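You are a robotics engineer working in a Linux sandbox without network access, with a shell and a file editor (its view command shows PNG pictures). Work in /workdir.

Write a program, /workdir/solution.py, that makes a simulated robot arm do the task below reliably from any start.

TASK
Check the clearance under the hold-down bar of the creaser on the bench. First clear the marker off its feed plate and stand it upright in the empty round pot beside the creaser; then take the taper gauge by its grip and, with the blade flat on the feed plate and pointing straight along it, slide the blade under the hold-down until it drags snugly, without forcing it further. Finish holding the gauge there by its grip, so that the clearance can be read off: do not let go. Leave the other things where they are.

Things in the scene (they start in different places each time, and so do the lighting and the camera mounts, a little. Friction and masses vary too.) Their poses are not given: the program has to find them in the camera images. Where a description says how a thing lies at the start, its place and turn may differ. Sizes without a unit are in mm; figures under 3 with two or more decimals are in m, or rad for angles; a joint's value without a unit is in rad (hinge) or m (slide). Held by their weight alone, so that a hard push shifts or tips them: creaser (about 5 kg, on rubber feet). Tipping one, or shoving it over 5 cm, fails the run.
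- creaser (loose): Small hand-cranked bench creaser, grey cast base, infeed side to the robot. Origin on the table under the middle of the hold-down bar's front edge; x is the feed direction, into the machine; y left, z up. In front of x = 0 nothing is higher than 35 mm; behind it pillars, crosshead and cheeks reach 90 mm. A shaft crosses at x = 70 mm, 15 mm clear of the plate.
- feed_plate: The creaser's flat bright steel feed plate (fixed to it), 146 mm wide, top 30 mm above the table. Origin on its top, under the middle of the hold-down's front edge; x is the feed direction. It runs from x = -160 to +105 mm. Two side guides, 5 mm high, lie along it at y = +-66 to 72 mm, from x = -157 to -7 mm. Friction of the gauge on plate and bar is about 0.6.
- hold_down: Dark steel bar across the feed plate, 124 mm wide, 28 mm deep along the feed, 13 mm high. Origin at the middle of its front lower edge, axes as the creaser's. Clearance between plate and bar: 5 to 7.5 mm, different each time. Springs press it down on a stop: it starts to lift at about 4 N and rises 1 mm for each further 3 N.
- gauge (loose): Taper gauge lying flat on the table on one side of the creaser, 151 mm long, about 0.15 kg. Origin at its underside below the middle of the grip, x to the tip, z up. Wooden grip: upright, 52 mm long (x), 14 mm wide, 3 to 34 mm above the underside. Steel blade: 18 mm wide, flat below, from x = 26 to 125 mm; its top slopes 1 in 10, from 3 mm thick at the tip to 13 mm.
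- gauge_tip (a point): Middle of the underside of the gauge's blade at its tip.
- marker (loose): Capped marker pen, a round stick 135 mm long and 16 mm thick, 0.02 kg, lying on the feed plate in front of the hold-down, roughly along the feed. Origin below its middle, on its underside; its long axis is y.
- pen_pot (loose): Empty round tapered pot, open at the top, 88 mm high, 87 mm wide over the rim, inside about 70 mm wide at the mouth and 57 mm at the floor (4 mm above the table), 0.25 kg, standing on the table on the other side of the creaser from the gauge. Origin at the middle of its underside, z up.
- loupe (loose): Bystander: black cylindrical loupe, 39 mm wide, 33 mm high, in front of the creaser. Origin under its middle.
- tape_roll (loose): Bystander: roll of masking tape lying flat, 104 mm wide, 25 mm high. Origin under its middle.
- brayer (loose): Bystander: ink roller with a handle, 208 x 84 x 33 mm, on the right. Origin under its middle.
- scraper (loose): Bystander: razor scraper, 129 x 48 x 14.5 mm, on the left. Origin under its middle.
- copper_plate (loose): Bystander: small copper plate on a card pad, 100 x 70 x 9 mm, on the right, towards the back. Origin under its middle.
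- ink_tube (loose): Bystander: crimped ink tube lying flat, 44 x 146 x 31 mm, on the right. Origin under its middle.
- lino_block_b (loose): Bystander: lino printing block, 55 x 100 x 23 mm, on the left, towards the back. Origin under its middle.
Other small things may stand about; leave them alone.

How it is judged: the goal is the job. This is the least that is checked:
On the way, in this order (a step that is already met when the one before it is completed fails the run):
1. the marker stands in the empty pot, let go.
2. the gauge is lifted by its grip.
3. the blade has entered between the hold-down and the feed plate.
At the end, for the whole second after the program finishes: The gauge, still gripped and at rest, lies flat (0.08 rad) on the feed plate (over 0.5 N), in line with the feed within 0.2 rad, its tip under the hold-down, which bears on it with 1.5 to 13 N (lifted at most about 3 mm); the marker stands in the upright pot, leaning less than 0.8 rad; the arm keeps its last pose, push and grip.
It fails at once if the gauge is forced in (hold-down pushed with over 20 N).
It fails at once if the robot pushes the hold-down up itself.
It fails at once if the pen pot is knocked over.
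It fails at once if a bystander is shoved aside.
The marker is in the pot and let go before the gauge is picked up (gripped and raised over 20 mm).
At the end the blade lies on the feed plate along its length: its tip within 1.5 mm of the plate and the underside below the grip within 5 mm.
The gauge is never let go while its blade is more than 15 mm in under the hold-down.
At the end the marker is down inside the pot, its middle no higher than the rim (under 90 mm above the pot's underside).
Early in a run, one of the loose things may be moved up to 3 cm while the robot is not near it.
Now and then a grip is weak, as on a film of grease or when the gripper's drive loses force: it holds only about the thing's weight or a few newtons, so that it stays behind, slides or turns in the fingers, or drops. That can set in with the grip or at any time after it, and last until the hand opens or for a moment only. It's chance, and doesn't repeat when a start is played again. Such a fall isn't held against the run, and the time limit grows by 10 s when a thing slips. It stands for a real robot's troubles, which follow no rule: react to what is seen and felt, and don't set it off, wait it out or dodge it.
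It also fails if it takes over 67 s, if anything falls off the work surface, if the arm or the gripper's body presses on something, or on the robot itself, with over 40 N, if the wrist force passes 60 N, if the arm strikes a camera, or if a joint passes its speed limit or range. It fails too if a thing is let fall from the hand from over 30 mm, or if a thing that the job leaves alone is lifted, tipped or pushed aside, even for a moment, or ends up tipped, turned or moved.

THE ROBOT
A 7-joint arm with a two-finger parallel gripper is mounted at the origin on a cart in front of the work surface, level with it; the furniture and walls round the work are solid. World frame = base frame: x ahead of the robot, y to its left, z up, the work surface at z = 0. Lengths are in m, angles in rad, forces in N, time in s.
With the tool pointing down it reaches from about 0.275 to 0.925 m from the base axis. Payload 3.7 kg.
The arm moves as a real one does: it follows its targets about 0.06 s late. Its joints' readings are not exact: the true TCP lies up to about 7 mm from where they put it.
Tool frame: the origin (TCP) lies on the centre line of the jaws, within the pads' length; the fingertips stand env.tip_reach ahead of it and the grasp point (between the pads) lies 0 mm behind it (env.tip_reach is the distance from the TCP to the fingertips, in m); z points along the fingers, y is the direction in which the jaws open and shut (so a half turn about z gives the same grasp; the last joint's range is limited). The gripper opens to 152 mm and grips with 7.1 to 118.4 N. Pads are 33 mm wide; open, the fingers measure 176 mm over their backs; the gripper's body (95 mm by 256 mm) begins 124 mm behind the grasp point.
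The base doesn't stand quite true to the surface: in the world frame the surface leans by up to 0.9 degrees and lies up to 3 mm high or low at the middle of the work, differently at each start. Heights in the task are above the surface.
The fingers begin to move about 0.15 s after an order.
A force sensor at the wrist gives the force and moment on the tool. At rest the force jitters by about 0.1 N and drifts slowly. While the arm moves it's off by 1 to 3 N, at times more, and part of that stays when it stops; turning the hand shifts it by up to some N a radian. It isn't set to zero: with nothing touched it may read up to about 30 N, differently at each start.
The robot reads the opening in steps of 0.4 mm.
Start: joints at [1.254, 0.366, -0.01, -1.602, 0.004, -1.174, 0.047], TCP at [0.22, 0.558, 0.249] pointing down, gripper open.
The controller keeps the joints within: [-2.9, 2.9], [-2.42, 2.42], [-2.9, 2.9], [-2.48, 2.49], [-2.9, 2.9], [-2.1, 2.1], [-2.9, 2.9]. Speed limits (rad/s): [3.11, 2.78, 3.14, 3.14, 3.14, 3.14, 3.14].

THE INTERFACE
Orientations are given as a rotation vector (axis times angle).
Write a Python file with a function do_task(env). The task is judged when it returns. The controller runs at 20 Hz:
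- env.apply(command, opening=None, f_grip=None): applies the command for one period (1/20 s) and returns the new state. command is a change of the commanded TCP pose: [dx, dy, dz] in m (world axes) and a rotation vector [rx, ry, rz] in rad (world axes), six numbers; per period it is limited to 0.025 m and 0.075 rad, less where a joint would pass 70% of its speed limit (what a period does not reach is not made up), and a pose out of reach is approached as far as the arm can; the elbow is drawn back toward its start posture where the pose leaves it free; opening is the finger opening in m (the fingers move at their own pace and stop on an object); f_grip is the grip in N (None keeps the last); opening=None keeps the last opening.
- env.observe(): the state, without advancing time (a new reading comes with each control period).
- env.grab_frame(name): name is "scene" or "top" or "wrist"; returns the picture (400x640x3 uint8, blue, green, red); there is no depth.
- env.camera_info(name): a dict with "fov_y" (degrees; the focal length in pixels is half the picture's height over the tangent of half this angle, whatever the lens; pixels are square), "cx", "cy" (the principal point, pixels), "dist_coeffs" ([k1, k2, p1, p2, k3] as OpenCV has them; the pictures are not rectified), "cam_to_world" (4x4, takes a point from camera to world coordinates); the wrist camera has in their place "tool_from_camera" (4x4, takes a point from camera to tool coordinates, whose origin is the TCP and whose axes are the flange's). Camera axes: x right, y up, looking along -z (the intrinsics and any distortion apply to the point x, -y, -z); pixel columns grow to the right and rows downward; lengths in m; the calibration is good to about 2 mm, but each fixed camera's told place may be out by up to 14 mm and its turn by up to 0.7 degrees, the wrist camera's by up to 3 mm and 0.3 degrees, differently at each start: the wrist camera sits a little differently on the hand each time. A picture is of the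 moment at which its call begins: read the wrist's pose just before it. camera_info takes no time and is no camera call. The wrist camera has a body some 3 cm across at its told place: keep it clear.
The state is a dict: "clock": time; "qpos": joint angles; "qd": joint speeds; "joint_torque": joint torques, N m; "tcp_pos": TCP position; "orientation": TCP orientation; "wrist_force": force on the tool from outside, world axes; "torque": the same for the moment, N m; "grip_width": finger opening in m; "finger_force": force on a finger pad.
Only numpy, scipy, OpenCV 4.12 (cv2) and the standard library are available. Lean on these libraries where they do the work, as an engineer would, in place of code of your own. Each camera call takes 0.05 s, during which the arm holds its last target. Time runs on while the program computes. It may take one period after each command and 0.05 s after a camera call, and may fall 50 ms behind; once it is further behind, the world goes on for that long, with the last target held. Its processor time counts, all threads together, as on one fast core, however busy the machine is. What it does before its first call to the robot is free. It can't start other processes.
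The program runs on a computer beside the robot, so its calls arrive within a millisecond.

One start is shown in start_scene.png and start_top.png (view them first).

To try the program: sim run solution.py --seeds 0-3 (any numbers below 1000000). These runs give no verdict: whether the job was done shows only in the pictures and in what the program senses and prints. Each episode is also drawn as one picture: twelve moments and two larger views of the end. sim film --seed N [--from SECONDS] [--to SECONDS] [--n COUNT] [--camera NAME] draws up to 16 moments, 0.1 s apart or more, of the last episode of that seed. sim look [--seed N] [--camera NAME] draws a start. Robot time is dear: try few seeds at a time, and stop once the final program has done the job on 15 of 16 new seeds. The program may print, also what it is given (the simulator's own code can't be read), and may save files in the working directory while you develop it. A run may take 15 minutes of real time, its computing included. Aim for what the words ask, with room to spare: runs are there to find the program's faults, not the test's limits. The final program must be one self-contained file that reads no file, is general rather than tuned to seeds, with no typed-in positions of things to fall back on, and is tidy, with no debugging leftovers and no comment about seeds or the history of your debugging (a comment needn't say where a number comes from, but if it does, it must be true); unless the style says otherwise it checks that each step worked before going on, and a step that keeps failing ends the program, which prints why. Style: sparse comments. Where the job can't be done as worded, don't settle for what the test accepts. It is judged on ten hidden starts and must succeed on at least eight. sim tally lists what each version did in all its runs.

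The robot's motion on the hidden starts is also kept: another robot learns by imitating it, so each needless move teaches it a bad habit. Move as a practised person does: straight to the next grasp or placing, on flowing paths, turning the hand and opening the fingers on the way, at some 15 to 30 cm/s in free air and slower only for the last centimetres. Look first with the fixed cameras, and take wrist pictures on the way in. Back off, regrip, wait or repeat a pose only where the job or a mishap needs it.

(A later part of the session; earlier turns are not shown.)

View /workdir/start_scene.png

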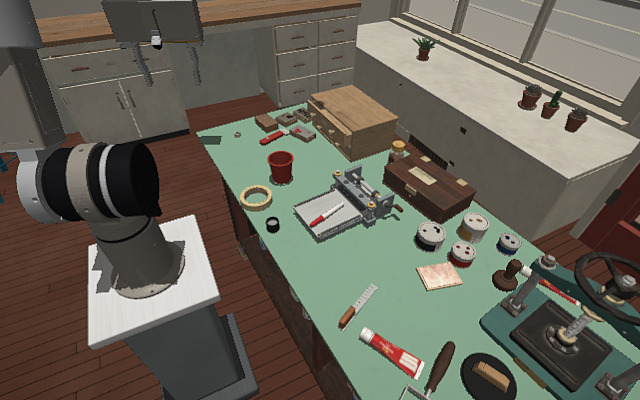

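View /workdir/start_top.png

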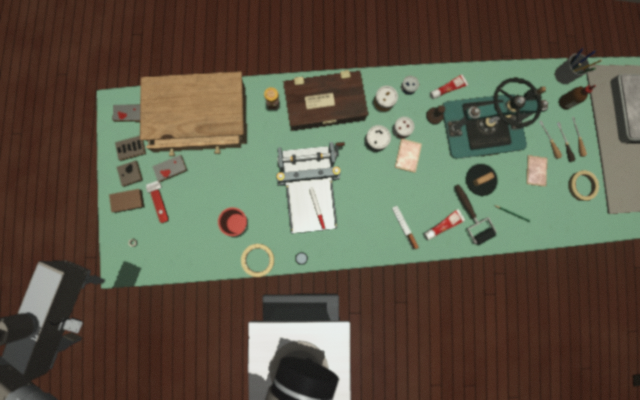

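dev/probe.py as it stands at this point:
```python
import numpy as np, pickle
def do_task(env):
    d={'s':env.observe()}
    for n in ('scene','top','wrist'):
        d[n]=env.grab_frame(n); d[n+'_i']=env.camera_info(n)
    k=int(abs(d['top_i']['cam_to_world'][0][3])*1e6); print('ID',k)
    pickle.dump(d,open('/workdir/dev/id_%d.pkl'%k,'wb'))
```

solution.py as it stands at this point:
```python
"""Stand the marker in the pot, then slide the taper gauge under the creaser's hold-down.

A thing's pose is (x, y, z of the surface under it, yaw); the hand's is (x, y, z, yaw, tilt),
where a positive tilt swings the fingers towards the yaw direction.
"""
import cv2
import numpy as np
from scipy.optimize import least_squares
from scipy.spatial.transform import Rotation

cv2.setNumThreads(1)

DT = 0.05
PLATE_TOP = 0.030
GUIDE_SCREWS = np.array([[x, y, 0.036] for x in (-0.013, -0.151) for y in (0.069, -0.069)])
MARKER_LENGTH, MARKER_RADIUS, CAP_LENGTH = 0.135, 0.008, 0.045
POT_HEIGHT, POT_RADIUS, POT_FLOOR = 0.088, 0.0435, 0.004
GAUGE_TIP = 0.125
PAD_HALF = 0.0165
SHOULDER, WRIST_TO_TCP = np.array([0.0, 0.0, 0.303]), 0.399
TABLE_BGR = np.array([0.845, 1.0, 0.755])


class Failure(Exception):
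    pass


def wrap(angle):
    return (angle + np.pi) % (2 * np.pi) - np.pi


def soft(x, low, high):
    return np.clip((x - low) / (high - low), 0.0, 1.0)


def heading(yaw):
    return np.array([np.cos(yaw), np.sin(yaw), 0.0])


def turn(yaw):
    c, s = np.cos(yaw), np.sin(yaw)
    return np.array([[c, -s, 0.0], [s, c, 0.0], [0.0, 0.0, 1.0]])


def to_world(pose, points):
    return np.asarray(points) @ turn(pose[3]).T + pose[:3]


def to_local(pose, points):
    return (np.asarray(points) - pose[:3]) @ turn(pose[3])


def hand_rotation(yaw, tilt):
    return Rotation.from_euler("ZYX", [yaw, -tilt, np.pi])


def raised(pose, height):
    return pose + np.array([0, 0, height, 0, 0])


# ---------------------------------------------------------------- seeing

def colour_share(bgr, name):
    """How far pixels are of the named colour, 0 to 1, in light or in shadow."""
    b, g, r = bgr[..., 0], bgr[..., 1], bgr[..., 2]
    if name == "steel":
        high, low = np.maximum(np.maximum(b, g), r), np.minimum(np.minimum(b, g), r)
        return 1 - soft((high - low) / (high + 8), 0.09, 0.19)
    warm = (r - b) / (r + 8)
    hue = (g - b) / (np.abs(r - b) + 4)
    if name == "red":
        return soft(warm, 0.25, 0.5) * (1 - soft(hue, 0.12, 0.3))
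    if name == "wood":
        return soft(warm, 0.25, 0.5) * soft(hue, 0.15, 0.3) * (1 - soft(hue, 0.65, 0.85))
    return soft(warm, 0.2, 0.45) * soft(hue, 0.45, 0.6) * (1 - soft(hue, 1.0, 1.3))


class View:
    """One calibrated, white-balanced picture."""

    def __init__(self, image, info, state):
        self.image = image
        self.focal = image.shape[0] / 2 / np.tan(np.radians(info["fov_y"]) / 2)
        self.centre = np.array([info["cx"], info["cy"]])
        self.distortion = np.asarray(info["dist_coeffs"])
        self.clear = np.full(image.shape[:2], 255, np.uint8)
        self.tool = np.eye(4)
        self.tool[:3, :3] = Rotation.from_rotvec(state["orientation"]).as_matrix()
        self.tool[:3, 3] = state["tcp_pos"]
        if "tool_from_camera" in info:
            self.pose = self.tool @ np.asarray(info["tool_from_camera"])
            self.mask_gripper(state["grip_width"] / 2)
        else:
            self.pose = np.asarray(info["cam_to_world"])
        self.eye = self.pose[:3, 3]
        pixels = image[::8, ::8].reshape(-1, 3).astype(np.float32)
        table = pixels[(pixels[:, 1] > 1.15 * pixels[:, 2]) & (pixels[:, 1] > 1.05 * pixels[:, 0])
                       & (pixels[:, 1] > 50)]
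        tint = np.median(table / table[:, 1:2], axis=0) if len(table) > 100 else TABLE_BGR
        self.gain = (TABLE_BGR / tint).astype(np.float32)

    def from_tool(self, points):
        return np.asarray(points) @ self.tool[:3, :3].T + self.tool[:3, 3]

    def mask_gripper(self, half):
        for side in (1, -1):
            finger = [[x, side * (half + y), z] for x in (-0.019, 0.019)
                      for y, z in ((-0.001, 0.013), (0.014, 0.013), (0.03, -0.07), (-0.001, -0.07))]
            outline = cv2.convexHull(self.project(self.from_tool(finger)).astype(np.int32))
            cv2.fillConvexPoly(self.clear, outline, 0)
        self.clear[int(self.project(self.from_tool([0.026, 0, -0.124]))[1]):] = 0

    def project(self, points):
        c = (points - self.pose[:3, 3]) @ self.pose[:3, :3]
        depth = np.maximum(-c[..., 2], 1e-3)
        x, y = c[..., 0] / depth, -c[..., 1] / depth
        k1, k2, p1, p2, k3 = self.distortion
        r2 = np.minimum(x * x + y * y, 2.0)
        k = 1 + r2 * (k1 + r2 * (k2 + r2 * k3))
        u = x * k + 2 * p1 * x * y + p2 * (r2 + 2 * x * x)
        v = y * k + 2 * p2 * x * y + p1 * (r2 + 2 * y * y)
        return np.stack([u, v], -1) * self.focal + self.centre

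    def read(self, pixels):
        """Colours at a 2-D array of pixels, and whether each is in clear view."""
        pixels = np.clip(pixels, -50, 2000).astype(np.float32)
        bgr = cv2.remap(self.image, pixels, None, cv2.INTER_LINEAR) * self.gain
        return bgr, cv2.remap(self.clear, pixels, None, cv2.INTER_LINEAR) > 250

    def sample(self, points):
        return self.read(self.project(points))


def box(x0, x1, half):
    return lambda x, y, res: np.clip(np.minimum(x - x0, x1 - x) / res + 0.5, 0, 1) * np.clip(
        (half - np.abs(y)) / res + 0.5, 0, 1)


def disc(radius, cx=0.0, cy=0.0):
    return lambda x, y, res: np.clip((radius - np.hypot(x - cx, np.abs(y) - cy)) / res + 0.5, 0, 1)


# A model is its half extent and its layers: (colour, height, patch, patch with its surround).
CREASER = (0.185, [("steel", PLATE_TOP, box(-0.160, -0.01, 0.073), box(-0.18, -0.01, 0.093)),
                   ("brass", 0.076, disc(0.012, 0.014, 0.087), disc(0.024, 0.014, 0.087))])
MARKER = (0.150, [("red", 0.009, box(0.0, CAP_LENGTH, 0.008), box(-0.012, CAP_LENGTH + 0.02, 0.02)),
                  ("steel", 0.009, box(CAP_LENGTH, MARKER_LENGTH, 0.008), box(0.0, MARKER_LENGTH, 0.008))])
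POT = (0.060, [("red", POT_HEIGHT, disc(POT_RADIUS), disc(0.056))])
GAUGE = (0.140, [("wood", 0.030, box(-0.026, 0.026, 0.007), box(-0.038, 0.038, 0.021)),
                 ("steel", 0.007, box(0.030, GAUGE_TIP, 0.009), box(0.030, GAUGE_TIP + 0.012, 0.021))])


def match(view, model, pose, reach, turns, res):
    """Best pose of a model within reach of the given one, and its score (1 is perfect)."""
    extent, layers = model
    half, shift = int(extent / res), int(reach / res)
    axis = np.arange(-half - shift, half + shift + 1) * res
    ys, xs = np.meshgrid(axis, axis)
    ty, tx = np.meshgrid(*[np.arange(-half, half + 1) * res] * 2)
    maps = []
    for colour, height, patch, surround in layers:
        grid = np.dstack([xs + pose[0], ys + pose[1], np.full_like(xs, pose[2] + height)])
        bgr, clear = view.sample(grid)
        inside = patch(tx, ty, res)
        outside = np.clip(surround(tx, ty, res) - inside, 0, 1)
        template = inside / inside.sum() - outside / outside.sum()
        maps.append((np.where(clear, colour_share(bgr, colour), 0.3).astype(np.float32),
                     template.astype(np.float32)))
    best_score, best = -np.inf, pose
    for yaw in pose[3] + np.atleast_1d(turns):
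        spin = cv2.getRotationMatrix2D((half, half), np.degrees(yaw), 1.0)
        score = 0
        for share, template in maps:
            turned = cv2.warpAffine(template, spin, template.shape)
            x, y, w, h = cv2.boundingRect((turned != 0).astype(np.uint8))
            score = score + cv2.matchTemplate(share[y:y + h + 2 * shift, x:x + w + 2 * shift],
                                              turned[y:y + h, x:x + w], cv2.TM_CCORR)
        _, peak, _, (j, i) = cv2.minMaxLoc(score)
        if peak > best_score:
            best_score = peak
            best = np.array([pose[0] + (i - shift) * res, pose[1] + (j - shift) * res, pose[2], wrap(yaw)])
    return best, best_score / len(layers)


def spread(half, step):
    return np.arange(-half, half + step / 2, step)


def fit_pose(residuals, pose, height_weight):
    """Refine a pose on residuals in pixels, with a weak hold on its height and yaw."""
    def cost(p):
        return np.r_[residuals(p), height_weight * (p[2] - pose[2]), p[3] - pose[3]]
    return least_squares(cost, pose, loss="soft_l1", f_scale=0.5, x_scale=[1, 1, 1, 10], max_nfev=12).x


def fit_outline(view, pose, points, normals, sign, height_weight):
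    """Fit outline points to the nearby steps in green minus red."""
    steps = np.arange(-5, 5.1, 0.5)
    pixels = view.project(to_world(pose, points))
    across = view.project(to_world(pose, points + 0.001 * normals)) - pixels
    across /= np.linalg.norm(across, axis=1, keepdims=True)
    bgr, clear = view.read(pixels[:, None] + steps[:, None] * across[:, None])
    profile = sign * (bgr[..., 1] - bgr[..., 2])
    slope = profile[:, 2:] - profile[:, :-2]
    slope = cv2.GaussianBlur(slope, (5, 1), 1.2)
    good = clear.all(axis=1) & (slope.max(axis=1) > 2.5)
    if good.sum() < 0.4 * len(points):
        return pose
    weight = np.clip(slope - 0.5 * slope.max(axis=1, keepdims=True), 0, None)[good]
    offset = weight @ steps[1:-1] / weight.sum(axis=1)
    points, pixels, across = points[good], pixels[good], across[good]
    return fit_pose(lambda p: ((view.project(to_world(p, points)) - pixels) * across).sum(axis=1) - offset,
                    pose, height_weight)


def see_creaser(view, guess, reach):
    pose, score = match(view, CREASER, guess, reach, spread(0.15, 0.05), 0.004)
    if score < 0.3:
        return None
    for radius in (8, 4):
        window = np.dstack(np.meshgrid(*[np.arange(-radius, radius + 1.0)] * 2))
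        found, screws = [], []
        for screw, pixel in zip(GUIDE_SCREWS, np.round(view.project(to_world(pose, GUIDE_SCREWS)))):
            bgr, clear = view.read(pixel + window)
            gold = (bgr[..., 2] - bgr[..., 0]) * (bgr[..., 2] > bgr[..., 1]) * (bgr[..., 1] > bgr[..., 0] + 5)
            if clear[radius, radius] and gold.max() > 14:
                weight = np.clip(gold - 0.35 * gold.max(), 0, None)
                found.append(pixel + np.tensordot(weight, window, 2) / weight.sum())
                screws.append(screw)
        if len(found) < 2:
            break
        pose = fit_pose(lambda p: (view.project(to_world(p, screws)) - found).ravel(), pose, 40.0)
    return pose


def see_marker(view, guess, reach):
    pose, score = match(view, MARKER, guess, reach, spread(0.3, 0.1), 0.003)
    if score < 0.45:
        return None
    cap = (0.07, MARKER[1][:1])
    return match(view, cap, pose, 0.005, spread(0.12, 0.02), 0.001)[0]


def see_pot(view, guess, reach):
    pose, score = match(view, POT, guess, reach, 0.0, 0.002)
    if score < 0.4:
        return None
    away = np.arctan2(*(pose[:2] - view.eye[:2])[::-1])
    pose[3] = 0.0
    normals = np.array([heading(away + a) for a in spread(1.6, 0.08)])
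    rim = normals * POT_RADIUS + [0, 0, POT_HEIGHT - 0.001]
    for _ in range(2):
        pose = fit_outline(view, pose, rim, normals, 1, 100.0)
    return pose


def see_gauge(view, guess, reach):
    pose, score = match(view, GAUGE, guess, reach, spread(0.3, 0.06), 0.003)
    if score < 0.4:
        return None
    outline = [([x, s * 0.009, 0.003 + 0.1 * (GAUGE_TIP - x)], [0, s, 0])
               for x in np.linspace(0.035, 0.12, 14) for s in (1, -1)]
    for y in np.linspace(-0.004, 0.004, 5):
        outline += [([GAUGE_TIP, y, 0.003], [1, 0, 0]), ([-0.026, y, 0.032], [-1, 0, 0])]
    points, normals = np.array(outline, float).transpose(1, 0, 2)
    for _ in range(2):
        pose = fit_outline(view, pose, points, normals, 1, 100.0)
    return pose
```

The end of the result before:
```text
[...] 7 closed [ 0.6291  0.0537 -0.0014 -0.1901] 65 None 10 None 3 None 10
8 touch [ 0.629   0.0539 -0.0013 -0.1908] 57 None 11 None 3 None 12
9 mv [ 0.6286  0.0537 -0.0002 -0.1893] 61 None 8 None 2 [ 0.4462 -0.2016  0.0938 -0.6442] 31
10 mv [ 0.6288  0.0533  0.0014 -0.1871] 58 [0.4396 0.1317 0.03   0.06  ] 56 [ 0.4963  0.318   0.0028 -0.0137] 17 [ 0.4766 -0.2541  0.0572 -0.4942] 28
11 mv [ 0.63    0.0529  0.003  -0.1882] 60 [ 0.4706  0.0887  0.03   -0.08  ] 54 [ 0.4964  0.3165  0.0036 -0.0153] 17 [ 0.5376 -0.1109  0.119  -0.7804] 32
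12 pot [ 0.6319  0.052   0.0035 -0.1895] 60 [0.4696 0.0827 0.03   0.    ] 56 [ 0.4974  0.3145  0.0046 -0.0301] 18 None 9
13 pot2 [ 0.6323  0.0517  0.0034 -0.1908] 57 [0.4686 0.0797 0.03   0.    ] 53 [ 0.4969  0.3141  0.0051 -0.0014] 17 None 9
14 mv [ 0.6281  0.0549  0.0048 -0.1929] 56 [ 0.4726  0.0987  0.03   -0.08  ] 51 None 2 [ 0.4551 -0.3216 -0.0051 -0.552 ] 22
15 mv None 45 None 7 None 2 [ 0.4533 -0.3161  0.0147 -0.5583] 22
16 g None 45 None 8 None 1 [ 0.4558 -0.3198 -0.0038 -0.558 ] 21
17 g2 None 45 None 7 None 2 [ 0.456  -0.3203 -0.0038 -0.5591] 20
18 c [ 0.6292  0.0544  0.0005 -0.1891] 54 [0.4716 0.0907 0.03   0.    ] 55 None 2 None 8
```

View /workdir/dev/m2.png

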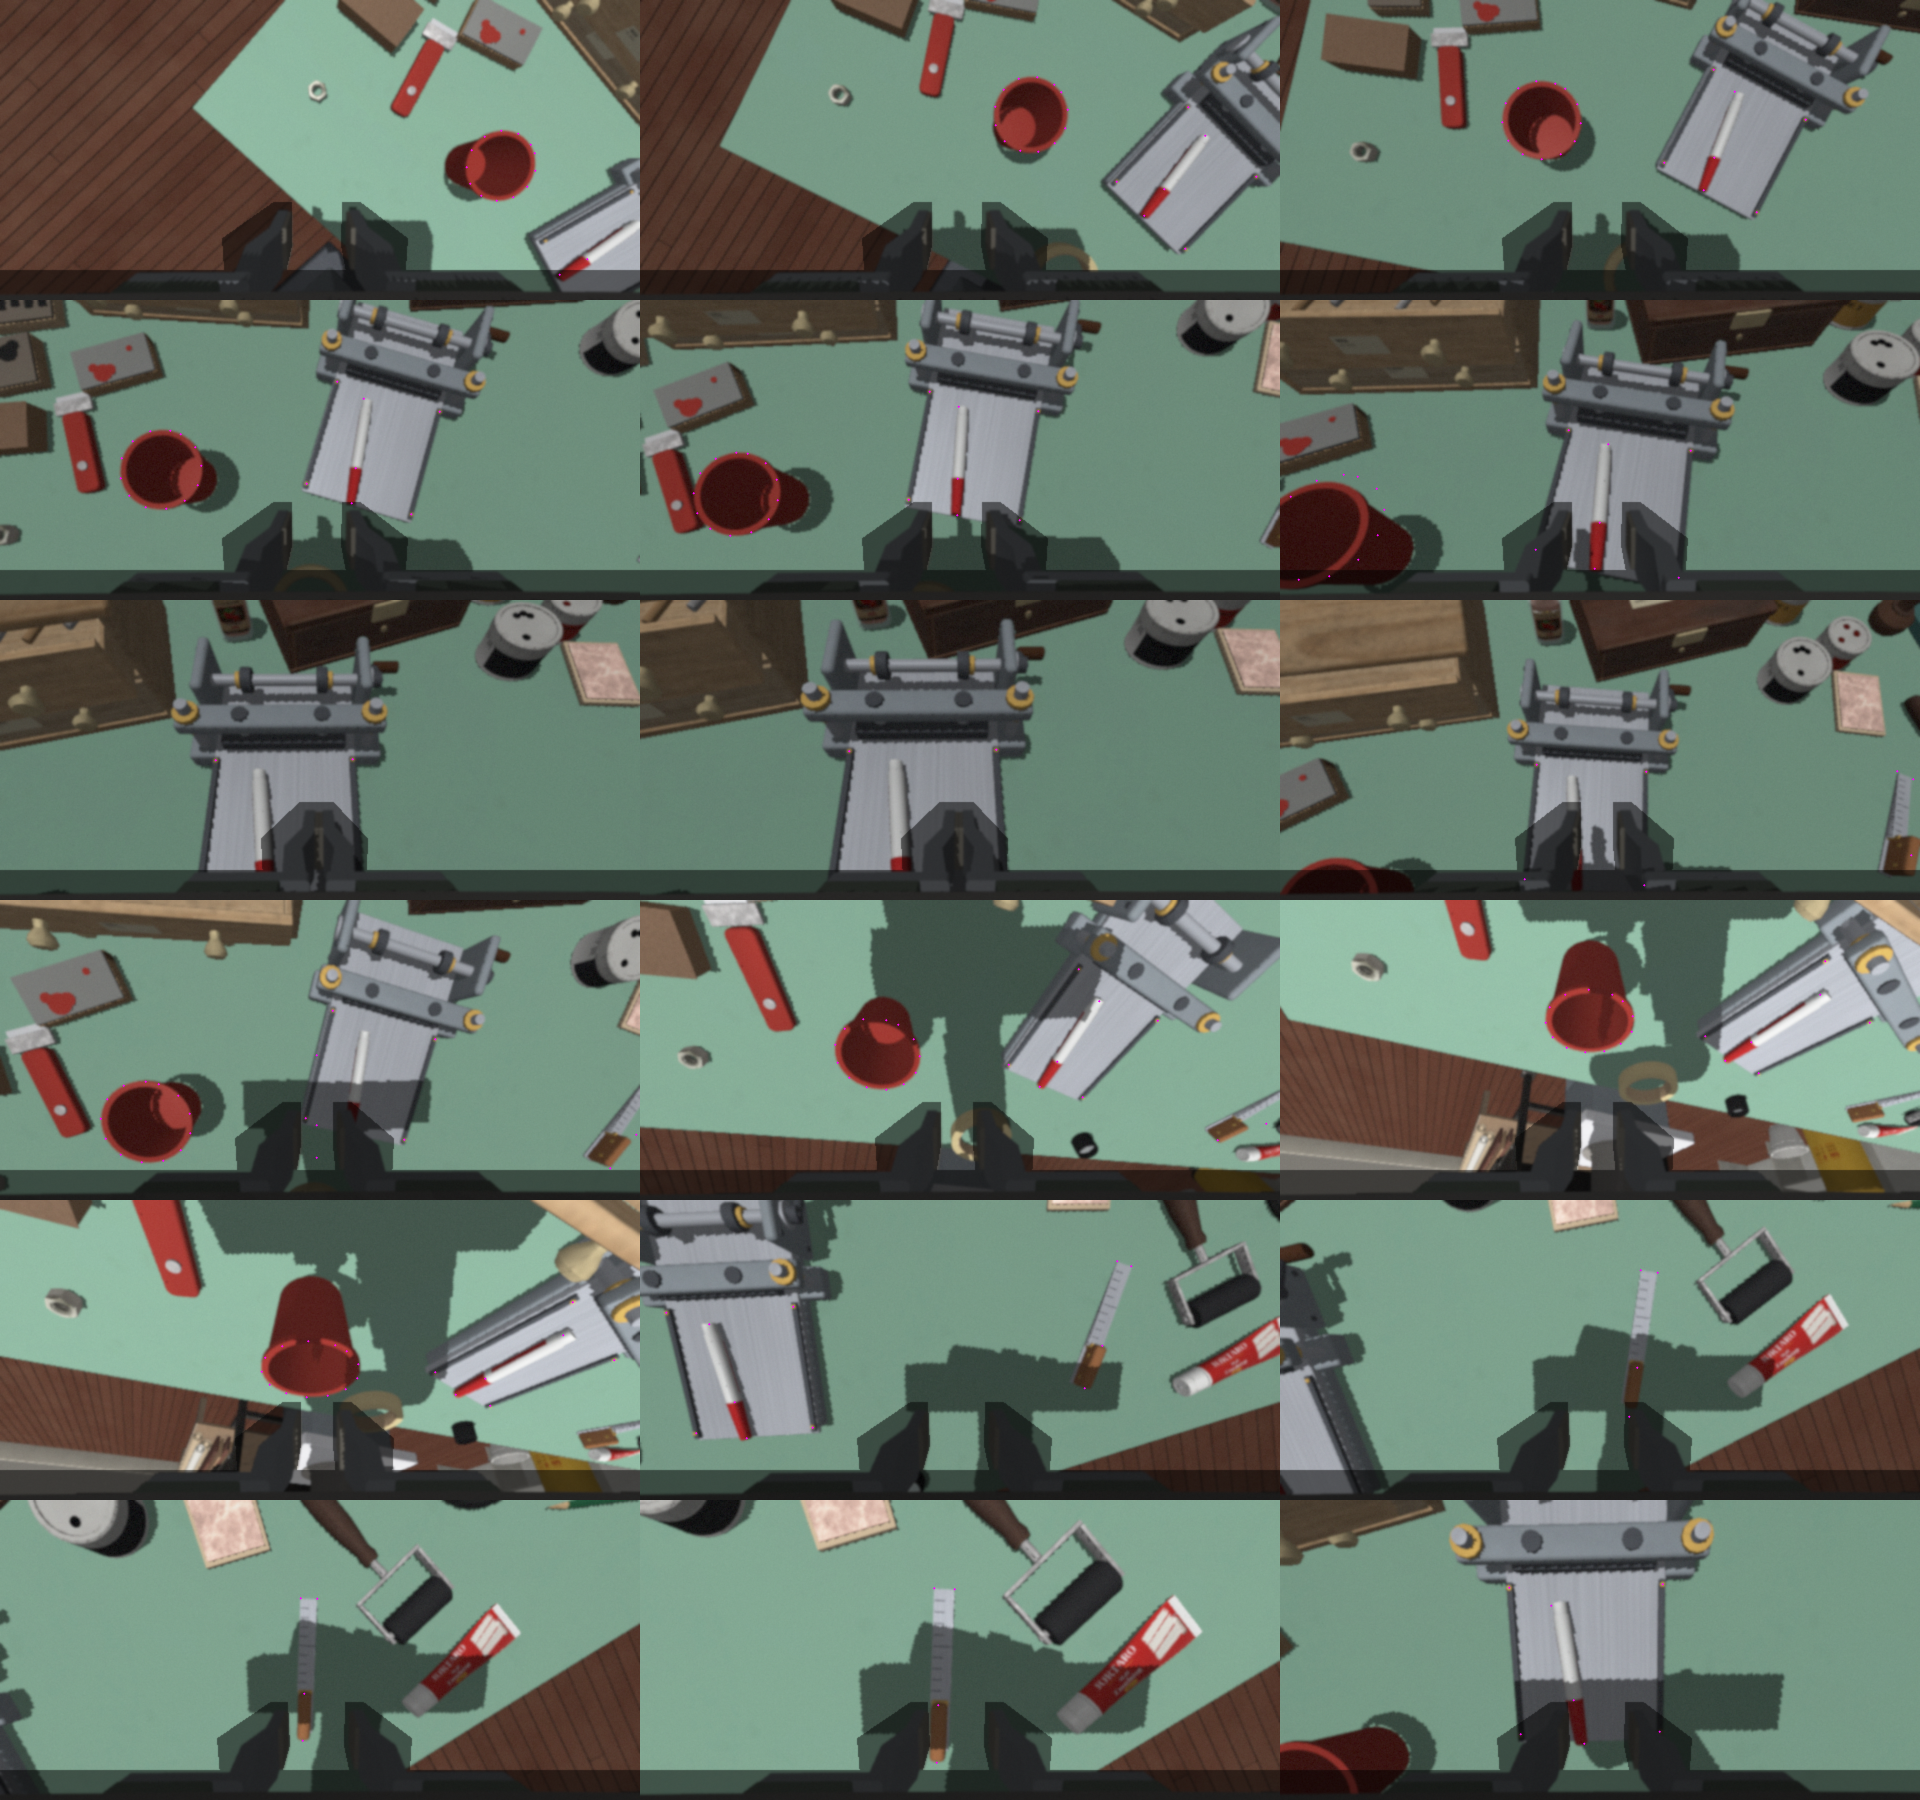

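```bash
cd /workdir; python3 - <<'E'
s=open('solution.py').read()
s=s.replace('''CAP_LENGTH = 0.135, 0.008, 0.045''','''CAP_LENGTH = 0.135, 0.008, 0.046''')
s=s.replace("return soft(warm, 0.25, 0.5) * (1 - soft(hue, 0.12, 0.3))","return soft(warm, 0.15, 0.4) * (1 - soft(hue, 0.12, 0.3))")
a=s.index('def match(');b=s.index('def spread(')
s=s[:a]+'''def match(view, model, pose, reach, turns, res):
    """Best pose of a model within reach of the given one, and its score (1 is perfect)."""
    extent, layers = model
    half, shift = int(extent / res), int(reach / res)
    size = cv2.getOptimalDFTSize(2 * (half + shift) + 1)
    ys, xs = np.meshgrid(*[(np.arange(size) - half - shift) * res] * 2)
    ty, tx = np.meshgrid(*[np.arange(-half, half + 1) * res] * 2)
    maps = []
    for colour, height, patch, surround in layers:
        grid = np.dstack([xs + pose[0], ys + pose[1], np.full_like(xs, pose[2] + height)])
        bgr, clear = view.sample(grid)
        share = np.where(clear, colour_share(bgr, colour), 0.3)
        inside = patch(tx, ty, res)
        outside = np.clip(surround(tx, ty, res) - inside, 0, 1)
        template = inside / inside.sum() - outside / outside.sum()
        maps.append((cv2.dft(share.astype(np.float32)), template.astype(np.float32)))
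    best_score, best = -np.inf, pose
    for yaw in pose[3] + np.atleast_1d(turns):
        spin = cv2.getRotationMatrix2D((half, half), np.degrees(yaw), 1.0)
        spectrum = sum(cv2.mulSpectrums(share, cv2.dft(cv2.warpAffine(template, spin, (size, size))), 0, conjB=True)
                       for share, template in maps)
        score = cv2.idft(spectrum, flags=cv2.DFT_SCALE | cv2.DFT_REAL_OUTPUT)
        _, peak, _, (j, i) = cv2.minMaxLoc(score[:2 * shift + 1, :2 * shift + 1])
        if peak > best_score:
            best_score = peak
            best = np.array([pose[0] + (i - shift) * res, pose[1] + (j - shift) * res, pose[2], wrap(yaw)])
    return best, best_score / len(layers)


'''+s[b:]
s=s.replace('''GAUGE = (0.140,''','''GAUGE = (0.140,''').replace('''GAUGE_TIP + 0.012, 0.021))])
''','''GAUGE_TIP + 0.012, 0.021))])
GRIP = (0.045, GAUGE[1][:1])
''')
a=s.index('def see_marker(')
s=s[:a]+'''def sides(xs, half, height):
    return [([x, s * half, height(x)], [0, s, 0]) for x in xs for s in (1, -1)]


def end(x, height, direction):
    return [([x, y, height], [direction, 0, 0]) for y in np.linspace(-0.004, 0.004, 5)]


def see_marker(view, guess, reach):
    pose, score = match(view, MARKER, guess, reach, spread(0.3, 0.1), 0.003)
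    if score < 0.5:
        return None
    outline = sides(np.linspace(0.008, 0.042, 12), MARKER_RADIUS, lambda x: MARKER_RADIUS)
    return fit_outline(view, pose, outline + end(CAP_LENGTH, 0.015, 1))


def see_pot(view, guess, reach):
    pose = guess.copy()
    for reach in (reach, 0.012):
        offset = view.eye - pose[:3]
        pose[3] = np.arctan2(offset[1], offset[0])
        rise = POT_HEIGHT / offset[2]
        foot, foot_radius = np.hypot(*offset[:2]) * rise, 0.032 * (1 - rise)

        def silhouette(margin):
            discs = [disc(POT_RADIUS + t * (foot_radius - POT_RADIUS) + margin, t * foot)
                     for t in np.linspace(0, 1, 5)]
            return lambda *grid: np.max([d(*grid) for d in discs], axis=0)

        model = (max(0.06, foot + 0.04), [("red", POT_HEIGHT, silhouette(0.0), silhouette(0.012))])
        pose, score = match(view, model, pose, reach, 0.0, 0.003)
    rim = [(heading(a) * POT_RADIUS + [0, 0, POT_HEIGHT - 0.001], heading(a)) for a in np.pi + spread(1.6, 0.08)]
    clear = view.sample(to_world(pose, [[point for point, _ in rim]]))[1]
    if score < 0.55 or clear.mean() < 0.75:
        return None
    return fit_outline(view, pose, rim, free_height=True)


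def see_gauge(view, guess, reach):
    pose, score = match(view, GAUGE, guess, reach, spread(0.3, 0.06), 0.003)
    if score < 0.45:
        return None
    blade = sides(np.linspace(0.035, 0.12, 14), 0.009, lambda x: 0.003 + 0.1 * (GAUGE_TIP - x))
    ends_clear = view.sample(to_world(pose, [[[GAUGE_TIP + 0.008, 0, 0], [-0.033, 0, 0.032]]]))[1].all()
    return fit_outline(view, pose, blade + end(GAUGE_TIP, 0.003, 1) + end(-0.026, 0.032, -1), ends_clear)


def see_grip(view, guess, reach):
    """The gauge by its grip alone: on the feed plate the blade hardly shows."""
    pose, score = match(view, GRIP, guess, reach, spread(0.3, 0.05), 0.002)
    if score < 0.45:
        return None
    outline = sides(np.linspace(-0.02, 0.02, 12), 0.007, lambda x: 0.031)
    return fit_outline(view, pose, outline + end(0.026, 0.032, 1) + end(-0.026, 0.032, -1))


def run_end(share, positions):
    """Where the leading run of a colour ends."""
    return positions[np.argmax(np.cumsum(share - 0.5))]


def centre_strip(view, origin, direction, positions):
    """Mean colours along a line given in the tool frame."""
    line = origin + positions[:, None] * direction
    strip = line[:, None] + np.linspace(-0.003, 0.003, 5)[:, None] * [0, 1, 0]
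    return view.sample(view.from_tool(strip))[0].mean(axis=1)


def marker_in_hand(view, pivot, angle, length):
    """The held marker's angle from the tool's x axis and its length beyond the pivot."""
    def on_top(angle, along):
        return (pivot + np.stack([along * np.cos(angle) + MARKER_RADIUS * np.sin(angle), 0 * angle,
                                  along * np.sin(angle) - MARKER_RADIUS * np.cos(angle)], -1))

    def row(points):
        return view.project(view.from_tool(points))[..., 1]

    along = np.arange(0.0, 0.16, 0.0005)
    origin, direction = on_top(0.0, 0.0), np.array([1.0, 0, 0])
    bgr = centre_strip(view, origin, direction, along)
    red = colour_share(bgr, "red")
    cap_end = run_end(red * (along < 0.05), along)
    beyond = along > cap_end + 0.002
    body_end = run_end(colour_share(bgr, "steel")[beyond], along[beyond])
    angles, lengths = np.meshgrid(np.arange(-0.3, 1.6, 0.02), np.arange(0.095, 0.14, 0.001))
    miss = ((row(on_top(angles, lengths - MARKER_LENGTH + CAP_LENGTH)) - row(origin + cap_end * direction)) ** 2
            + (row(on_top(angles, lengths)) - row(origin + body_end * direction)) ** 2)
    best = np.unravel_index(np.argmin(miss), miss.shape)
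    if angles[best] < angle - 0.15:  # gravity cannot turn it this way: something grey lies behind it
        return angle, length
    return (angles[best] if angles[best] > angle + 0.2 else angle), lengths[best]


def cap_above_rim(view, pot):
    offset = pot[:3] - view.eye
    y, z = np.meshgrid(spread(0.065, 0.002), np.arange(0.106, 0.146, 0.002))
    facing = np.r_[pot[:3], np.arctan2(offset[1], offset[0])]
    bgr, clear = view.sample(to_world(facing, np.dstack([0 * y, y, z])))
    return (colour_share(bgr, "red") * clear).sum() > 12


def gauge_in_hand(view):
    """Where along the tool's x axis the grip's front and the blade's tip appear."""
    direction = np.array([1.0, 0, 0])
    near = np.arange(-0.028, 0.05, 0.00025)
    front = run_end(colour_share(centre_strip(view, np.array([0, 0, -0.011]), direction, near), "wood"), near)
    far = np.arange(front + 0.002, 0.16, 0.00025)
    tip = run_end(colour_share(centre_strip(view, np.array([0, 0, 0.019]), direction, far), "steel"), far)
    return np.array([front, tip])


# ---------------------------------------------------------------- moving

METRIC = np.array([1.0, 1.0, 1.0, 0.26, 0.26])
ACCELERATION = 0.8


def rounded(points, radius):
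    """A polyline with its corners replaced by parabolas."""
    t = np.linspace(0, 1, 12)[:, None]
    path = [points[:1]]
    for before, corner, after in zip(points, points[1:], points[2:]):
        a, b = [corner + (p - corner) * min(0.5, radius / (np.linalg.norm((p - corner) * METRIC) + 1e-9))
                for p in (before, after)]
        path.append((1 - t) ** 2 * a + 2 * t * (1 - t) * corner + t ** 2 * b)
    return np.vstack(path + [points[-1:]])


class Arm:
    def __init__(self, env):
        self.env = env
        self.state = env.observe()
        self.sent = self.state["tcp_pos"].copy(), Rotation.from_rotvec(self.state["orientation"])
        self.pose = self.measured()
        self.opening, self.grip_force = None, None
        self.rest = self.wrench()
        self.trail = [self.pose]

    def measured(self):
        x_axis = Rotation.from_rotvec(self.state["orientation"]).apply([1, 0, 0])
        return np.r_[self.state["tcp_pos"], np.arctan2(x_axis[1], x_axis[0]), np.arcsin(x_axis[2])]

    def wrench(self):
        return np.r_[self.state["wrist_force"], self.state["torque"]]

    def jolt(self):
        """The force that has come up lately; the sensor's own offset drifts."""
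        return (self.wrench() - self.rest)[:3]

    def look(self, camera="wrist"):
        self.state = self.env.observe()
        return View(self.env.grab_frame(camera), self.env.camera_info(camera), self.state)

    def step(self, pose):
        self.rest += 0.15 * (self.wrench() - self.rest)
        position, rotation = pose[:3].copy(), hand_rotation(*pose[3:])
        command = np.r_[position - self.sent[0], (rotation * self.sent[1].inv()).as_rotvec()]
        self.state = self.env.apply(command, self.opening, self.grip_force)
        self.pose, self.sent = pose.copy(), (position, rotation)

    def travel(self, route, radius=0.05, top_speed=0.27, end_speed=0.012, ease=0.25):
        """Follow route(), which may change on the way; yields the distance left after each period."""
        start, speed, progress = self.pose.copy(), 0.0, 0.0
        ahead, points = np.array(route()), np.array(route())
        while True:
            target = np.array(route())
            ahead += 0.4 * (target - ahead)
            points += 0.4 * (ahead - points)
            path = rounded(np.vstack([start, points]), radius)
            legs = np.diff(path, axis=0) * METRIC
            lengths = np.linalg.norm(legs, axis=1) + 1e-9
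            distance, index = np.r_[0, np.cumsum(lengths)], np.arange(len(path))
            here = np.interp(progress, index, distance)
            bend = np.linalg.norm(np.diff(legs / lengths[:, None], axis=0), axis=1) + 1e-6
            corner = ACCELERATION * np.maximum(np.minimum(lengths[1:], lengths[:-1]), 0.001) / bend
            gap = distance[1:-1] - here
            allowed = np.sqrt((corner + 2 * ACCELERATION * gap)[gap >= 0].min(initial=1.0))
            speed = min(top_speed, speed + ACCELERATION * DT, allowed, end_speed + (distance[-1] - here) / ease)
            here = min(here + speed * DT, distance[-1])
            progress = np.interp(here, distance, index)
            self.step(np.array([np.interp(progress, index, column) for column in path.T]))
            yield distance[-1] - here
            if here == distance[-1] and np.abs(target - points).max() < 0.0005:
                return

    def move(self, *points, **options):
        for _ in self.travel(lambda: points, **options):
            pass

    def close(self, force):
        """Close the fingers and return the width they stop at."""
        self.opening, self.grip_force = 0.0, force
        widths = []
        while len(widths) < 30:
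            self.step(self.pose)
            widths.append(self.state["grip_width"])
            if len(widths) > 5 and widths[-2] - widths[-1] < 0.0006:
                break
        return widths[-1]

    def release(self, opening):
        self.opening = opening
        for _ in range(20):
            self.step(self.pose)
            if self.state["grip_width"] > opening - 0.008:
                break


# ---------------------------------------------------------------- the job

MARKER_HOLD = 0.022
GAUGE_HOLD = np.array([0.006, 0.0, 0.022])
CARRY_HEIGHT = 0.058
NOSE_DOWN = 0.02


class Job:
    def __init__(self, env):
        self.arm = Arm(env)
        self.tip_reach = env.tip_reach
        top = self.arm.look("top")
        middle = np.array([0.5, 0.0, 0.0, 0.0])  # of the arm's reach
        self.creaser = self.need("creaser", match(top, CREASER, middle, 0.3, spread(0.56, 0.07), 0.005), 0.25)
        on_plate = np.r_[to_world(self.creaser, [-0.15, 0, PLATE_TOP]), self.creaser[3]]
        self.marker = self.need("marker", match(top, MARKER, on_plate, 0.07, spread(0.6, 0.1), 0.003), 0.4)
        self.pot = self.need("pot", match(top, POT, middle, 0.55, 0.0, 0.004), 0.35)
        self.gauge = self.need("gauge", match(top, GAUGE, middle, 0.48, spread(0.96, 0.08), 0.004), 0.4)

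    @staticmethod
    def need(name, found, least):
        if found[1] < least:
            raise Failure(f"cannot find the {name}")
        return found[0]

    def on_plate(self, pose):
        x, y, _ = to_local(self.creaser, pose[:3])
        return -0.175 < x < 0.0 and abs(y) < 0.073

    def update(self, name, see, view, reach):
        pose = see(view, getattr(self, name), reach)
        if pose is not None:
            setattr(self, name, pose)
        print(name, np.round(pose, 4) if pose is not None else None, round(self.arm.state["clock"], 2))  # DEV
        return pose is not None

    def marker_grasp(self):
        """The hand at the cap, leaning back as far as the elbow allows."""
        point, yaw = to_world(self.marker, [MARKER_HOLD, 0, 0]), self.marker[3]
        for tilt in np.arange(0.3, 0.0, -0.01):
            height = self.tip_reach * np.cos(tilt) + PAD_HALF * np.sin(tilt) + 0.0035
            position = point + [0, 0, height]
            wrist = position - hand_rotation(yaw, tilt).apply([0, 0, WRIST_TO_TCP])
            if np.linalg.norm(wrist - SHOULDER) > 0.355:
                break
        return np.r_[position, yaw, tilt]

    def pick_marker(self):
        arm = self.arm
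        arm.opening = 0.038
        looks = [0.26, 0.085]
        grasp = self.marker_grasp()
        for left in arm.travel(lambda: [raised(grasp, 0.09), grasp]):
            if looks and left < looks[0]:
                looks.pop(0)
                view = arm.look()
                self.update("creaser", see_creaser, view, 0.06)
                self.marker[2] = self.creaser[2] + PLATE_TOP
                self.update("marker", see_marker, view, 0.06)
                grasp = self.marker_grasp()
        print("grasp", grasp, arm.measured())  # DEV
        width = arm.close(20.0)
        print("width", width, arm.measured())  # DEV
        tilt = arm.pose[4]
        drop = arm.measured()[2] - self.marker[2] - MARKER_RADIUS
        self.pivot = drop * np.array([-np.sin(tilt), 0, np.cos(tilt)])
        self.angle, self.length = tilt, MARKER_LENGTH - MARKER_HOLD

    def pot_pose(self):
        """The hand with the marker's end just off the pot's floor, reaching in from the creaser's side."""
        tilt = min(np.pi / 2 - self.angle, 1.2)
        reach, back = np.hypot(*self.pot[:2]), WRIST_TO_TCP * np.sin(1.2)
        swing = np.arccos(np.clip((reach ** 2 + back ** 2 - 0.5 ** 2) / (2 * reach * back), -1, 0.7))
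        side = np.sign(to_local(self.creaser, self.pot[:3])[1])
        yaw = np.arctan2(self.pot[1], self.pot[0]) + side * (swing - np.pi)
        lean = np.pi / 2 - self.angle - tilt
        foot = self.pot[:3] + 0.03 * np.tan(lean) * heading(yaw) + [0, 0, POT_FLOOR + 0.005]
        end_in_tool = self.pivot + self.length * np.array([np.cos(self.angle), 0, np.sin(self.angle)])
        return np.r_[foot - hand_rotation(yaw, -tilt).apply(end_in_tool), yaw, -tilt]

    def place_marker(self):
        arm = self.arm
        lift, place = raised(arm.pose, 0.09), self.pot_pose()
        looks = [0.5, 0.35, 0.22, 0.125]
        for left in arm.travel(lambda: [lift, raised(place, 0.125), place], radius=0.04):
            if looks and left < looks[0]:
                looks.pop(0)
                view = arm.look()
                self.update("pot", see_pot, view, 0.06)
                print("in hand", marker_in_hand(view, self.pivot, self.angle, self.length), self.angle)  # DEV
                place = self.pot_pose()
        arm.release(0.042)

    def gauge_grasp(self):
        return np.r_[to_world(self.gauge, GAUGE_HOLD), self.gauge[3], 0.0]

    def pick_gauge(self):
        arm = self.arm
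        away = arm.pose + np.r_[0.06 * heading(arm.pose[3]) + [0, 0, 0.035], 0, 0]
        looks = [0.27, 0.075]
        for tick, left in enumerate(arm.travel(lambda: [away, raised(self.gauge_grasp(), 0.105), self.gauge_grasp()])):
            if tick == 7:
                print("cap", cap_above_rim(arm.look(), self.pot))  # DEV
            if looks and left < looks[0]:
                looks.pop(0)
                self.update("gauge", see_gauge, arm.look(), 0.06)
        print("width", arm.close(50.0), arm.measured())  # DEV
        self.hold = to_local(self.gauge, arm.measured()[:3])
        self.seat = gauge_in_hand(arm.look())
        print("seat", self.seat, self.hold)  # DEV

    def feed_pose(self, tip_x, tip_height):
        """The hand with the gauge's tip at the given place over the middle of the feed plate."""
        arm_length = GAUGE_TIP - self.hold[0]
        point = [tip_x - arm_length, 0, PLATE_TOP + tip_height + self.hold[2] + NOSE_DOWN * arm_length]
        return np.r_[to_world(self.creaser, point), self.creaser[3], -NOSE_DOWN]

    def carry_gauge(self):
        arm = self.arm
        lift = raised(arm.pose, CARRY_HEIGHT)
        height = CARRY_HEIGHT - PLATE_TOP

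        def route():
            return [lift, self.feed_pose(-0.07, height - 0.005), self.feed_pose(-0.05, 0.005)]

        looks = [0.1]
        for tick, left in enumerate(arm.travel(route, radius=0.03, end_speed=0.03)):
            if tick == 7:
                print("seat", gauge_in_hand(arm.look()))  # DEV
            if looks and left < looks[0]:
                looks.pop(0)
                view = arm.look()
                self.update("creaser", see_creaser, view, 0.04)
                print("seat", gauge_in_hand(view))  # DEV

    def slide_gauge(self):
        arm = self.arm
        arm.grip_force = 18.0
        x, height, yaw = -0.05, 0.005, self.creaser[3]
        free, landed, first_drag, history = None, False, None, []
        while x < 0.06:
            wrench = arm.wrench()
            history.append(wrench)
            if len(history) <= 5:
                free = np.mean(history[-3:], axis=0)
            force = (wrench - free)[:3] @ turn(yaw)
            moment = (wrench - free)[3:] @ turn(yaw)
            print(f"x {x*1e3:.1f} h {height*1e3:.1f}", np.round((to_local(self.creaser, arm.measured()[:3]) - to_local(self.creaser, self.feed_pose(0, 0)[:3])) * 1e3, 1), round(arm.measured()[4], 4), force.round(1), moment.round(2), round(arm.state["finger_force"], 1))  # DEV
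            landed = landed or force[2] > 3.0
            if landed:
                height += np.clip((force[2] - 3.0) * 0.0004, -0.003, 0.01) * DT
            else:
                height -= 0.007 * DT
            drag = -force[0] - 0.6 * max(force[2], 0)
            if first_drag is None and x > 0.012 and drag > 3.0:
                first_drag = x
            if first_drag is not None and (x > first_drag + 0.006 or drag > 11):
                break
            x += (0.025 if x < 0.012 else 0.014) * DT
            arm.step(self.feed_pose(x, height))
        for _ in range(24):  # DEV
            arm.step(arm.pose)  # DEV
            print(((arm.wrench() - free)[:3] @ turn(yaw)).round(1), ((arm.wrench() - free)[3:] @ turn(yaw)).round(2), np.round((arm.measured() - arm.pose) * 1e3, 1))  # DEV
        print("seat", gauge_in_hand(arm.look()))  # DEV

    def run(self):
        self.pick_marker()
        self.place_marker()
        self.pick_gauge()
        self.carry_gauge()
        self.slide_gauge()


def do_task(env):
    try:
        Job(env).run()
    except Failure as failure:
        print("Stopped:", failure)
'''
a=s.index('def fit_outline(');b=s.index('def see_creaser(')
s=s[:a]+'''def fit_outline(view, pose, outline, free_height=False):
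    """Fit (point, outward normal) pairs to the nearby rises in green minus red."""
    points, normals = np.array(outline, float).transpose(1, 0, 2)
    steps = spread(5.0, 0.5)
    for height_weight in (2000.0, 100.0 if free_height else 2000.0):
        pixels = view.project(to_world(pose, points))
        across = view.project(to_world(pose, points + 0.001 * normals)) - pixels
        across /= np.linalg.norm(across, axis=1, keepdims=True)
        bgr, clear = view.read(pixels[:, None] + steps[:, None] * across[:, None])
        profile = bgr[..., 1] - bgr[..., 2]
        slope = cv2.GaussianBlur(profile[:, 2:] - profile[:, :-2], (5, 1), 1.2)
        good = clear.all(axis=1) & (slope.max(axis=1) > 2.5)
        if good.mean() < 0.4:
            break
        weight = np.clip(slope - 0.5 * slope.max(axis=1, keepdims=True), 0, None)[good]
        edges = pixels[good] + (weight @ steps[1:-1] / weight.sum(axis=1))[:, None] * across[good]
        pose = fit_pose(lambda p: ((view.project(to_world(p, points[good])) - edges) * across[good]).sum(axis=1),
                        pose, height_weight)
    return pose


'''+s[b:]
open('solution.py','w').write(s)
E
OMP_NUM_THREADS=1 python3 dev/tv.py
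cat > dev/rec_tail.py <<'E'

_inner = do_task
def do_task(env):
    import pickle
    np.set_printoptions(precision=4, suppress=True, linewidth=200)
    log, pics = [], []
    class P:
        tip_reach = env.tip_reach
        def observe(s): return env.observe()
        def camera_info(s, n): return env.camera_info(n)
        def grab_frame(s, n):
            st = env.observe(); im = env.grab_frame(n); pics.append((n, st, im, env.camera_info(n))); return im
        def apply(s, c, o=None, f=None):
            o = HOOK(env, o, log) if 'HOOK' in globals() else o
            st = env.apply(c, o, f); log.append(dict(st, cmd=np.array(c), o=o, f=f)); return st
    try:
        _inner(P())
    finally:
        k = int(abs(env.camera_info('top')['cam_to_world'][0][3]) * 1e6); print('ID', k)
        pickle.dump((log, pics), open('/workdir/dev/id_%d.pkl' % k, 'wb'))
E
cat > dev/go.sh <<'E'
cd /workdir; cat solution.py $2 dev/rec_tail.py > dev/run.py; sim run dev/run.py --seeds $1 > dev/run.log; python3 - <<'F'
import re,os
t=open('/workdir/dev/run.log').read()
for s,k in re.findall(r'seed (\d+):.*?ID (\d+)',t,re.S):
    if os.path.exists(f'/workdir/dev/id_{k}.pkl'): os.rename(f'/workdir/dev/id_{k}.pkl',f'/workdir/dev/run{s}.pkl')
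F
cat dev/run.log
E
cat > dev/show.py <<'E'
import sys,pickle,cv2,numpy as np
log,pics=pickle.load(open(f'/workdir/dev/run{sys.argv[1]}.pkl','rb'));o=[]
for n,s,im,i in pics[1:]:
    im=im[:300].copy();cv2.putText(im,'%.2f'%s['clock'],(5,292),0,.6,(255,255,255),2);o.append(im)
while len(o)%3:o.append(o[0]*0)
cv2.imwrite('/workdir/dev/m.png',np.vstack([np.hstack(o[i:i+3]) for i in range(0,len(o),3)]))
E
```

```text
0 [ 0.64  0.05  0.   -0.22] 0.62 [-0.1578  0.0075] 0.2 0.81 [0.504 0.304] 0.89 [ 0.464 -0.324  0.    -0.56 ] 0.73 [0.063 0.036 0.043 0.2  ]
1 [ 0.51  -0.025  0.     0.2  ] 0.57 [-0.1647  0.003 ] -0.1 0.84 [ 0.46  -0.272] 0.9 [ 0.372  0.244  0.    -0.16 ] 0.72 [0.057 0.032 0.039 0.199]
2 [ 0.54 -0.05  0.   -0.15] 0.61 [-0.157   0.0262] -0.2 0.85 [0.584 0.432] 0.79 [ 0.416 -0.26   0.    -0.4  ] 0.77 [0.048 0.029 0.033 0.194]
3 [ 0.535 -0.025  0.     0.06 ] 0.6 [-0.1702  0.0132] -0.2 0.79 [0.54 0.3 ] 0.9 [ 0.44 -0.3   0.   -0.24] 0.73 [0.049 0.03  0.032 0.196]
4 [ 0.545 -0.005  0.    -0.15 ] 0.56 [-0.1598  0.0046] -0.1 0.79 [0.496 0.36 ] 0.75 [ 0.408 -0.28   0.    -0.48 ] 0.72 [0.049 0.03  0.036 0.198]
5 [ 0.58  -0.025  0.    -0.08 ] 0.53 [-0.1659  0.0108] -0.2 0.79 [0.528 0.312] 0.9 [ 0.468 -0.252  0.    -0.4  ] 0.73 [0.056 0.033 0.038 0.225]
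6 [ 0.51  -0.045  0.    -0.01 ] 0.52 [-0.1531  0.015 ] -0.1 0.82 [0.512 0.22 ] 0.67 [ 0.448 -0.332  0.     0.48 ] 0.7 [0.055 0.033 0.039 0.181]
7 [ 0.58 -0.09  0.   -0.08] 0.57 [-0.1659  0.0108] 0.1 0.84 [ 0.404 -0.22 ] 0.92 [ 0.536  0.236  0.    -0.4  ] 0.72 [0.048 0.031 0.035 0.197]
8 [ 0.55 -0.07  0.    0.13] 0.45 [-0.1563 -0.0022] -0.1 0.73 [0.552 0.3  ] 0.89 [ 0.432 -0.328  0.    -0.16 ] 0.69 [0.049 0.028 0.035 0.197]
9 [ 0.635 -0.005  0.     0.13 ] 0.58 [-0.1585  0.0041] 0.2 0.79 [0.524 0.196] 0.91 [ 0.392 -0.296  0.    -0.48 ] 0.7 [0.049 0.03  0.033 0.189]
10 [ 0.61   0.065  0.    -0.08 ] 0.62 [-0.1642 -0.0102] 0.1 0.8 [0.44  0.244] 0.84 [ 0.364 -0.24   0.    -0.16 ] 0.68 [0.034 0.022 0.032 0.166]
11 [ 0.52  -0.125  0.    -0.15 ] 0.58 [-0.1643  0.0343] -0.2 0.86 [ 0.424 -0.332] 0.91 [ 0.532  0.288  0.    -0.4  ] 0.7 [0.051 0.028 0.034 0.19 ]
12 [ 0.54  -0.045  0.    -0.15 ] 0.54 [-0.1593  0.0016] -0.2 0.78 [ 0.468 -0.332] 0.91 [0.424 0.392 0.    0.48 ] 0.71 [0.048 0.028 0.034 0.195]
13 [ 0.63 -0.01  0.   -0.08] 0.59 [-0.1651  0.0379] -0.2 0.76 [ 0.544 -0.228] 0.79 [0.416 0.228 0.    0.56 ] 0.65 [0.05  0.031 0.036 0.203]
14 [0.61  0.045 0.    0.13 ] 0.61 [-0.1631 -0.0074] 0.1 0.8 [ 0.556 -0.212] 0.93 [ 0.388  0.232  0.    -0.24 ] 0.73 [0.052 0.03  0.034 0.198]
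15 [ 0.58   0.065  0.    -0.22 ] 0.51 [-0.1597 -0.0114] -0.1 0.77 [ 0.416 -0.328] 0.58 [0.404 0.328 0.    0.16 ] 0.66 [0.053 0.031 0.036 0.171]
0 start None 12 None 12 None 7 None 15
1 mv None 10 [ 0.4773  0.0833  0.03   -0.0159] 27 [ 0.4931  0.298  -0.0008  2.2539] 25 None 17
2 mv [ 0.6317  0.0497  0.0005 -0.1849] 25 [ 0.4755  0.0865  0.03   -0.0674] 38 [0.4908 0.3004 0.0002 2.7259] 31 None 22
3 mv [ 0.6305  0.051  -0.0001 -0.1859] 34 [ 0.4737  0.0876  0.0299 -0.0324] 34 [ 0.4889  0.3022  0.0013 -2.3198] 35 None 22
4 mv [ 0.6294  0.0522 -0.0002 -0.187 ] 33 [ 0.4726  0.0885  0.0299 -0.0052] 47 [ 0.4878  0.3039  0.0012 -1.8737] 29 None 17
5 a [ 0.6289  0.0531 -0.0002 -0.1878] 20 [ 0.4722  0.0897  0.0299 -0.0113] 32 [ 0.4966  0.318   0.0018 -1.7391] 23 None 15
6 b [ 0.6294  0.0527 -0.0016 -0.1898] 22 [ 0.4729  0.0906  0.0298 -0.0478] 32 None 6 None 14
7 closed [ 0.6291  0.0537 -0.0014 -0.1901] 22 None 12 None 6 None 14
8 touch [ 0.629   0.0539 -0.0013 -0.1908] 22 None 12 None 6 None 15
9 mv [ 0.6286  0.0537 -0.0002 -0.1893] 19 None 11 None 5 [ 0.4539 -0.3226  0.0001 -0.5294] 26
10 mv [ 0.6288  0.0533  0.0014 -0.1871] 32 None 16 [ 0.4957  0.3189  0.0014 -0.8963] 28 [ 1.0845 -0.5333  0.     -0.8313] 49
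11 mv [ 0.63    0.0529  0.003  -0.1882] 28 [ 0.4706  0.0874  0.03   -0.0709] 28 [ 0.4956  0.3165  0.0025 -0.032 ] 19 [ 0.4585 -0.3218  0.     -0.5167] 34
12 pot [ 0.6319  0.052   0.0035 -0.1895] 24 [0.4714 0.0784 0.0301 0.0957] 30 [0.4967 0.3142 0.0039 0.4268] 23 None 13
13 pot2 [ 0.6323  0.0517  0.0034 -0.1908] 24 [0.4704 0.0713 0.0301 0.1916] 30 [0.4965 0.3137 0.0048 0.4823] 28 None 13
14 mv [ 0.6281  0.0549  0.0048 -0.1929] 22 [ 0.4718  0.0999  0.03   -0.0882] 27 None 9 [ 0.4551 -0.3219 -0.0055 -0.5506] 28
15 mv None 11 None 12 None 12 [ 0.4551 -0.319   0.0001 -0.5597] 27
16 g None 11 None 11 None 18 [ 0.4558 -0.3198 -0.0038 -0.558 ] 29
17 g2 None 9 None 10 None 21 [ 0.456  -0.3203 -0.0038 -0.5588] 33
18 c [ 0.6292  0.0544  0.0005 -0.1891] 21 [ 0.4722  0.0955  0.03   -0.1228] 26 None 7 None 14
```

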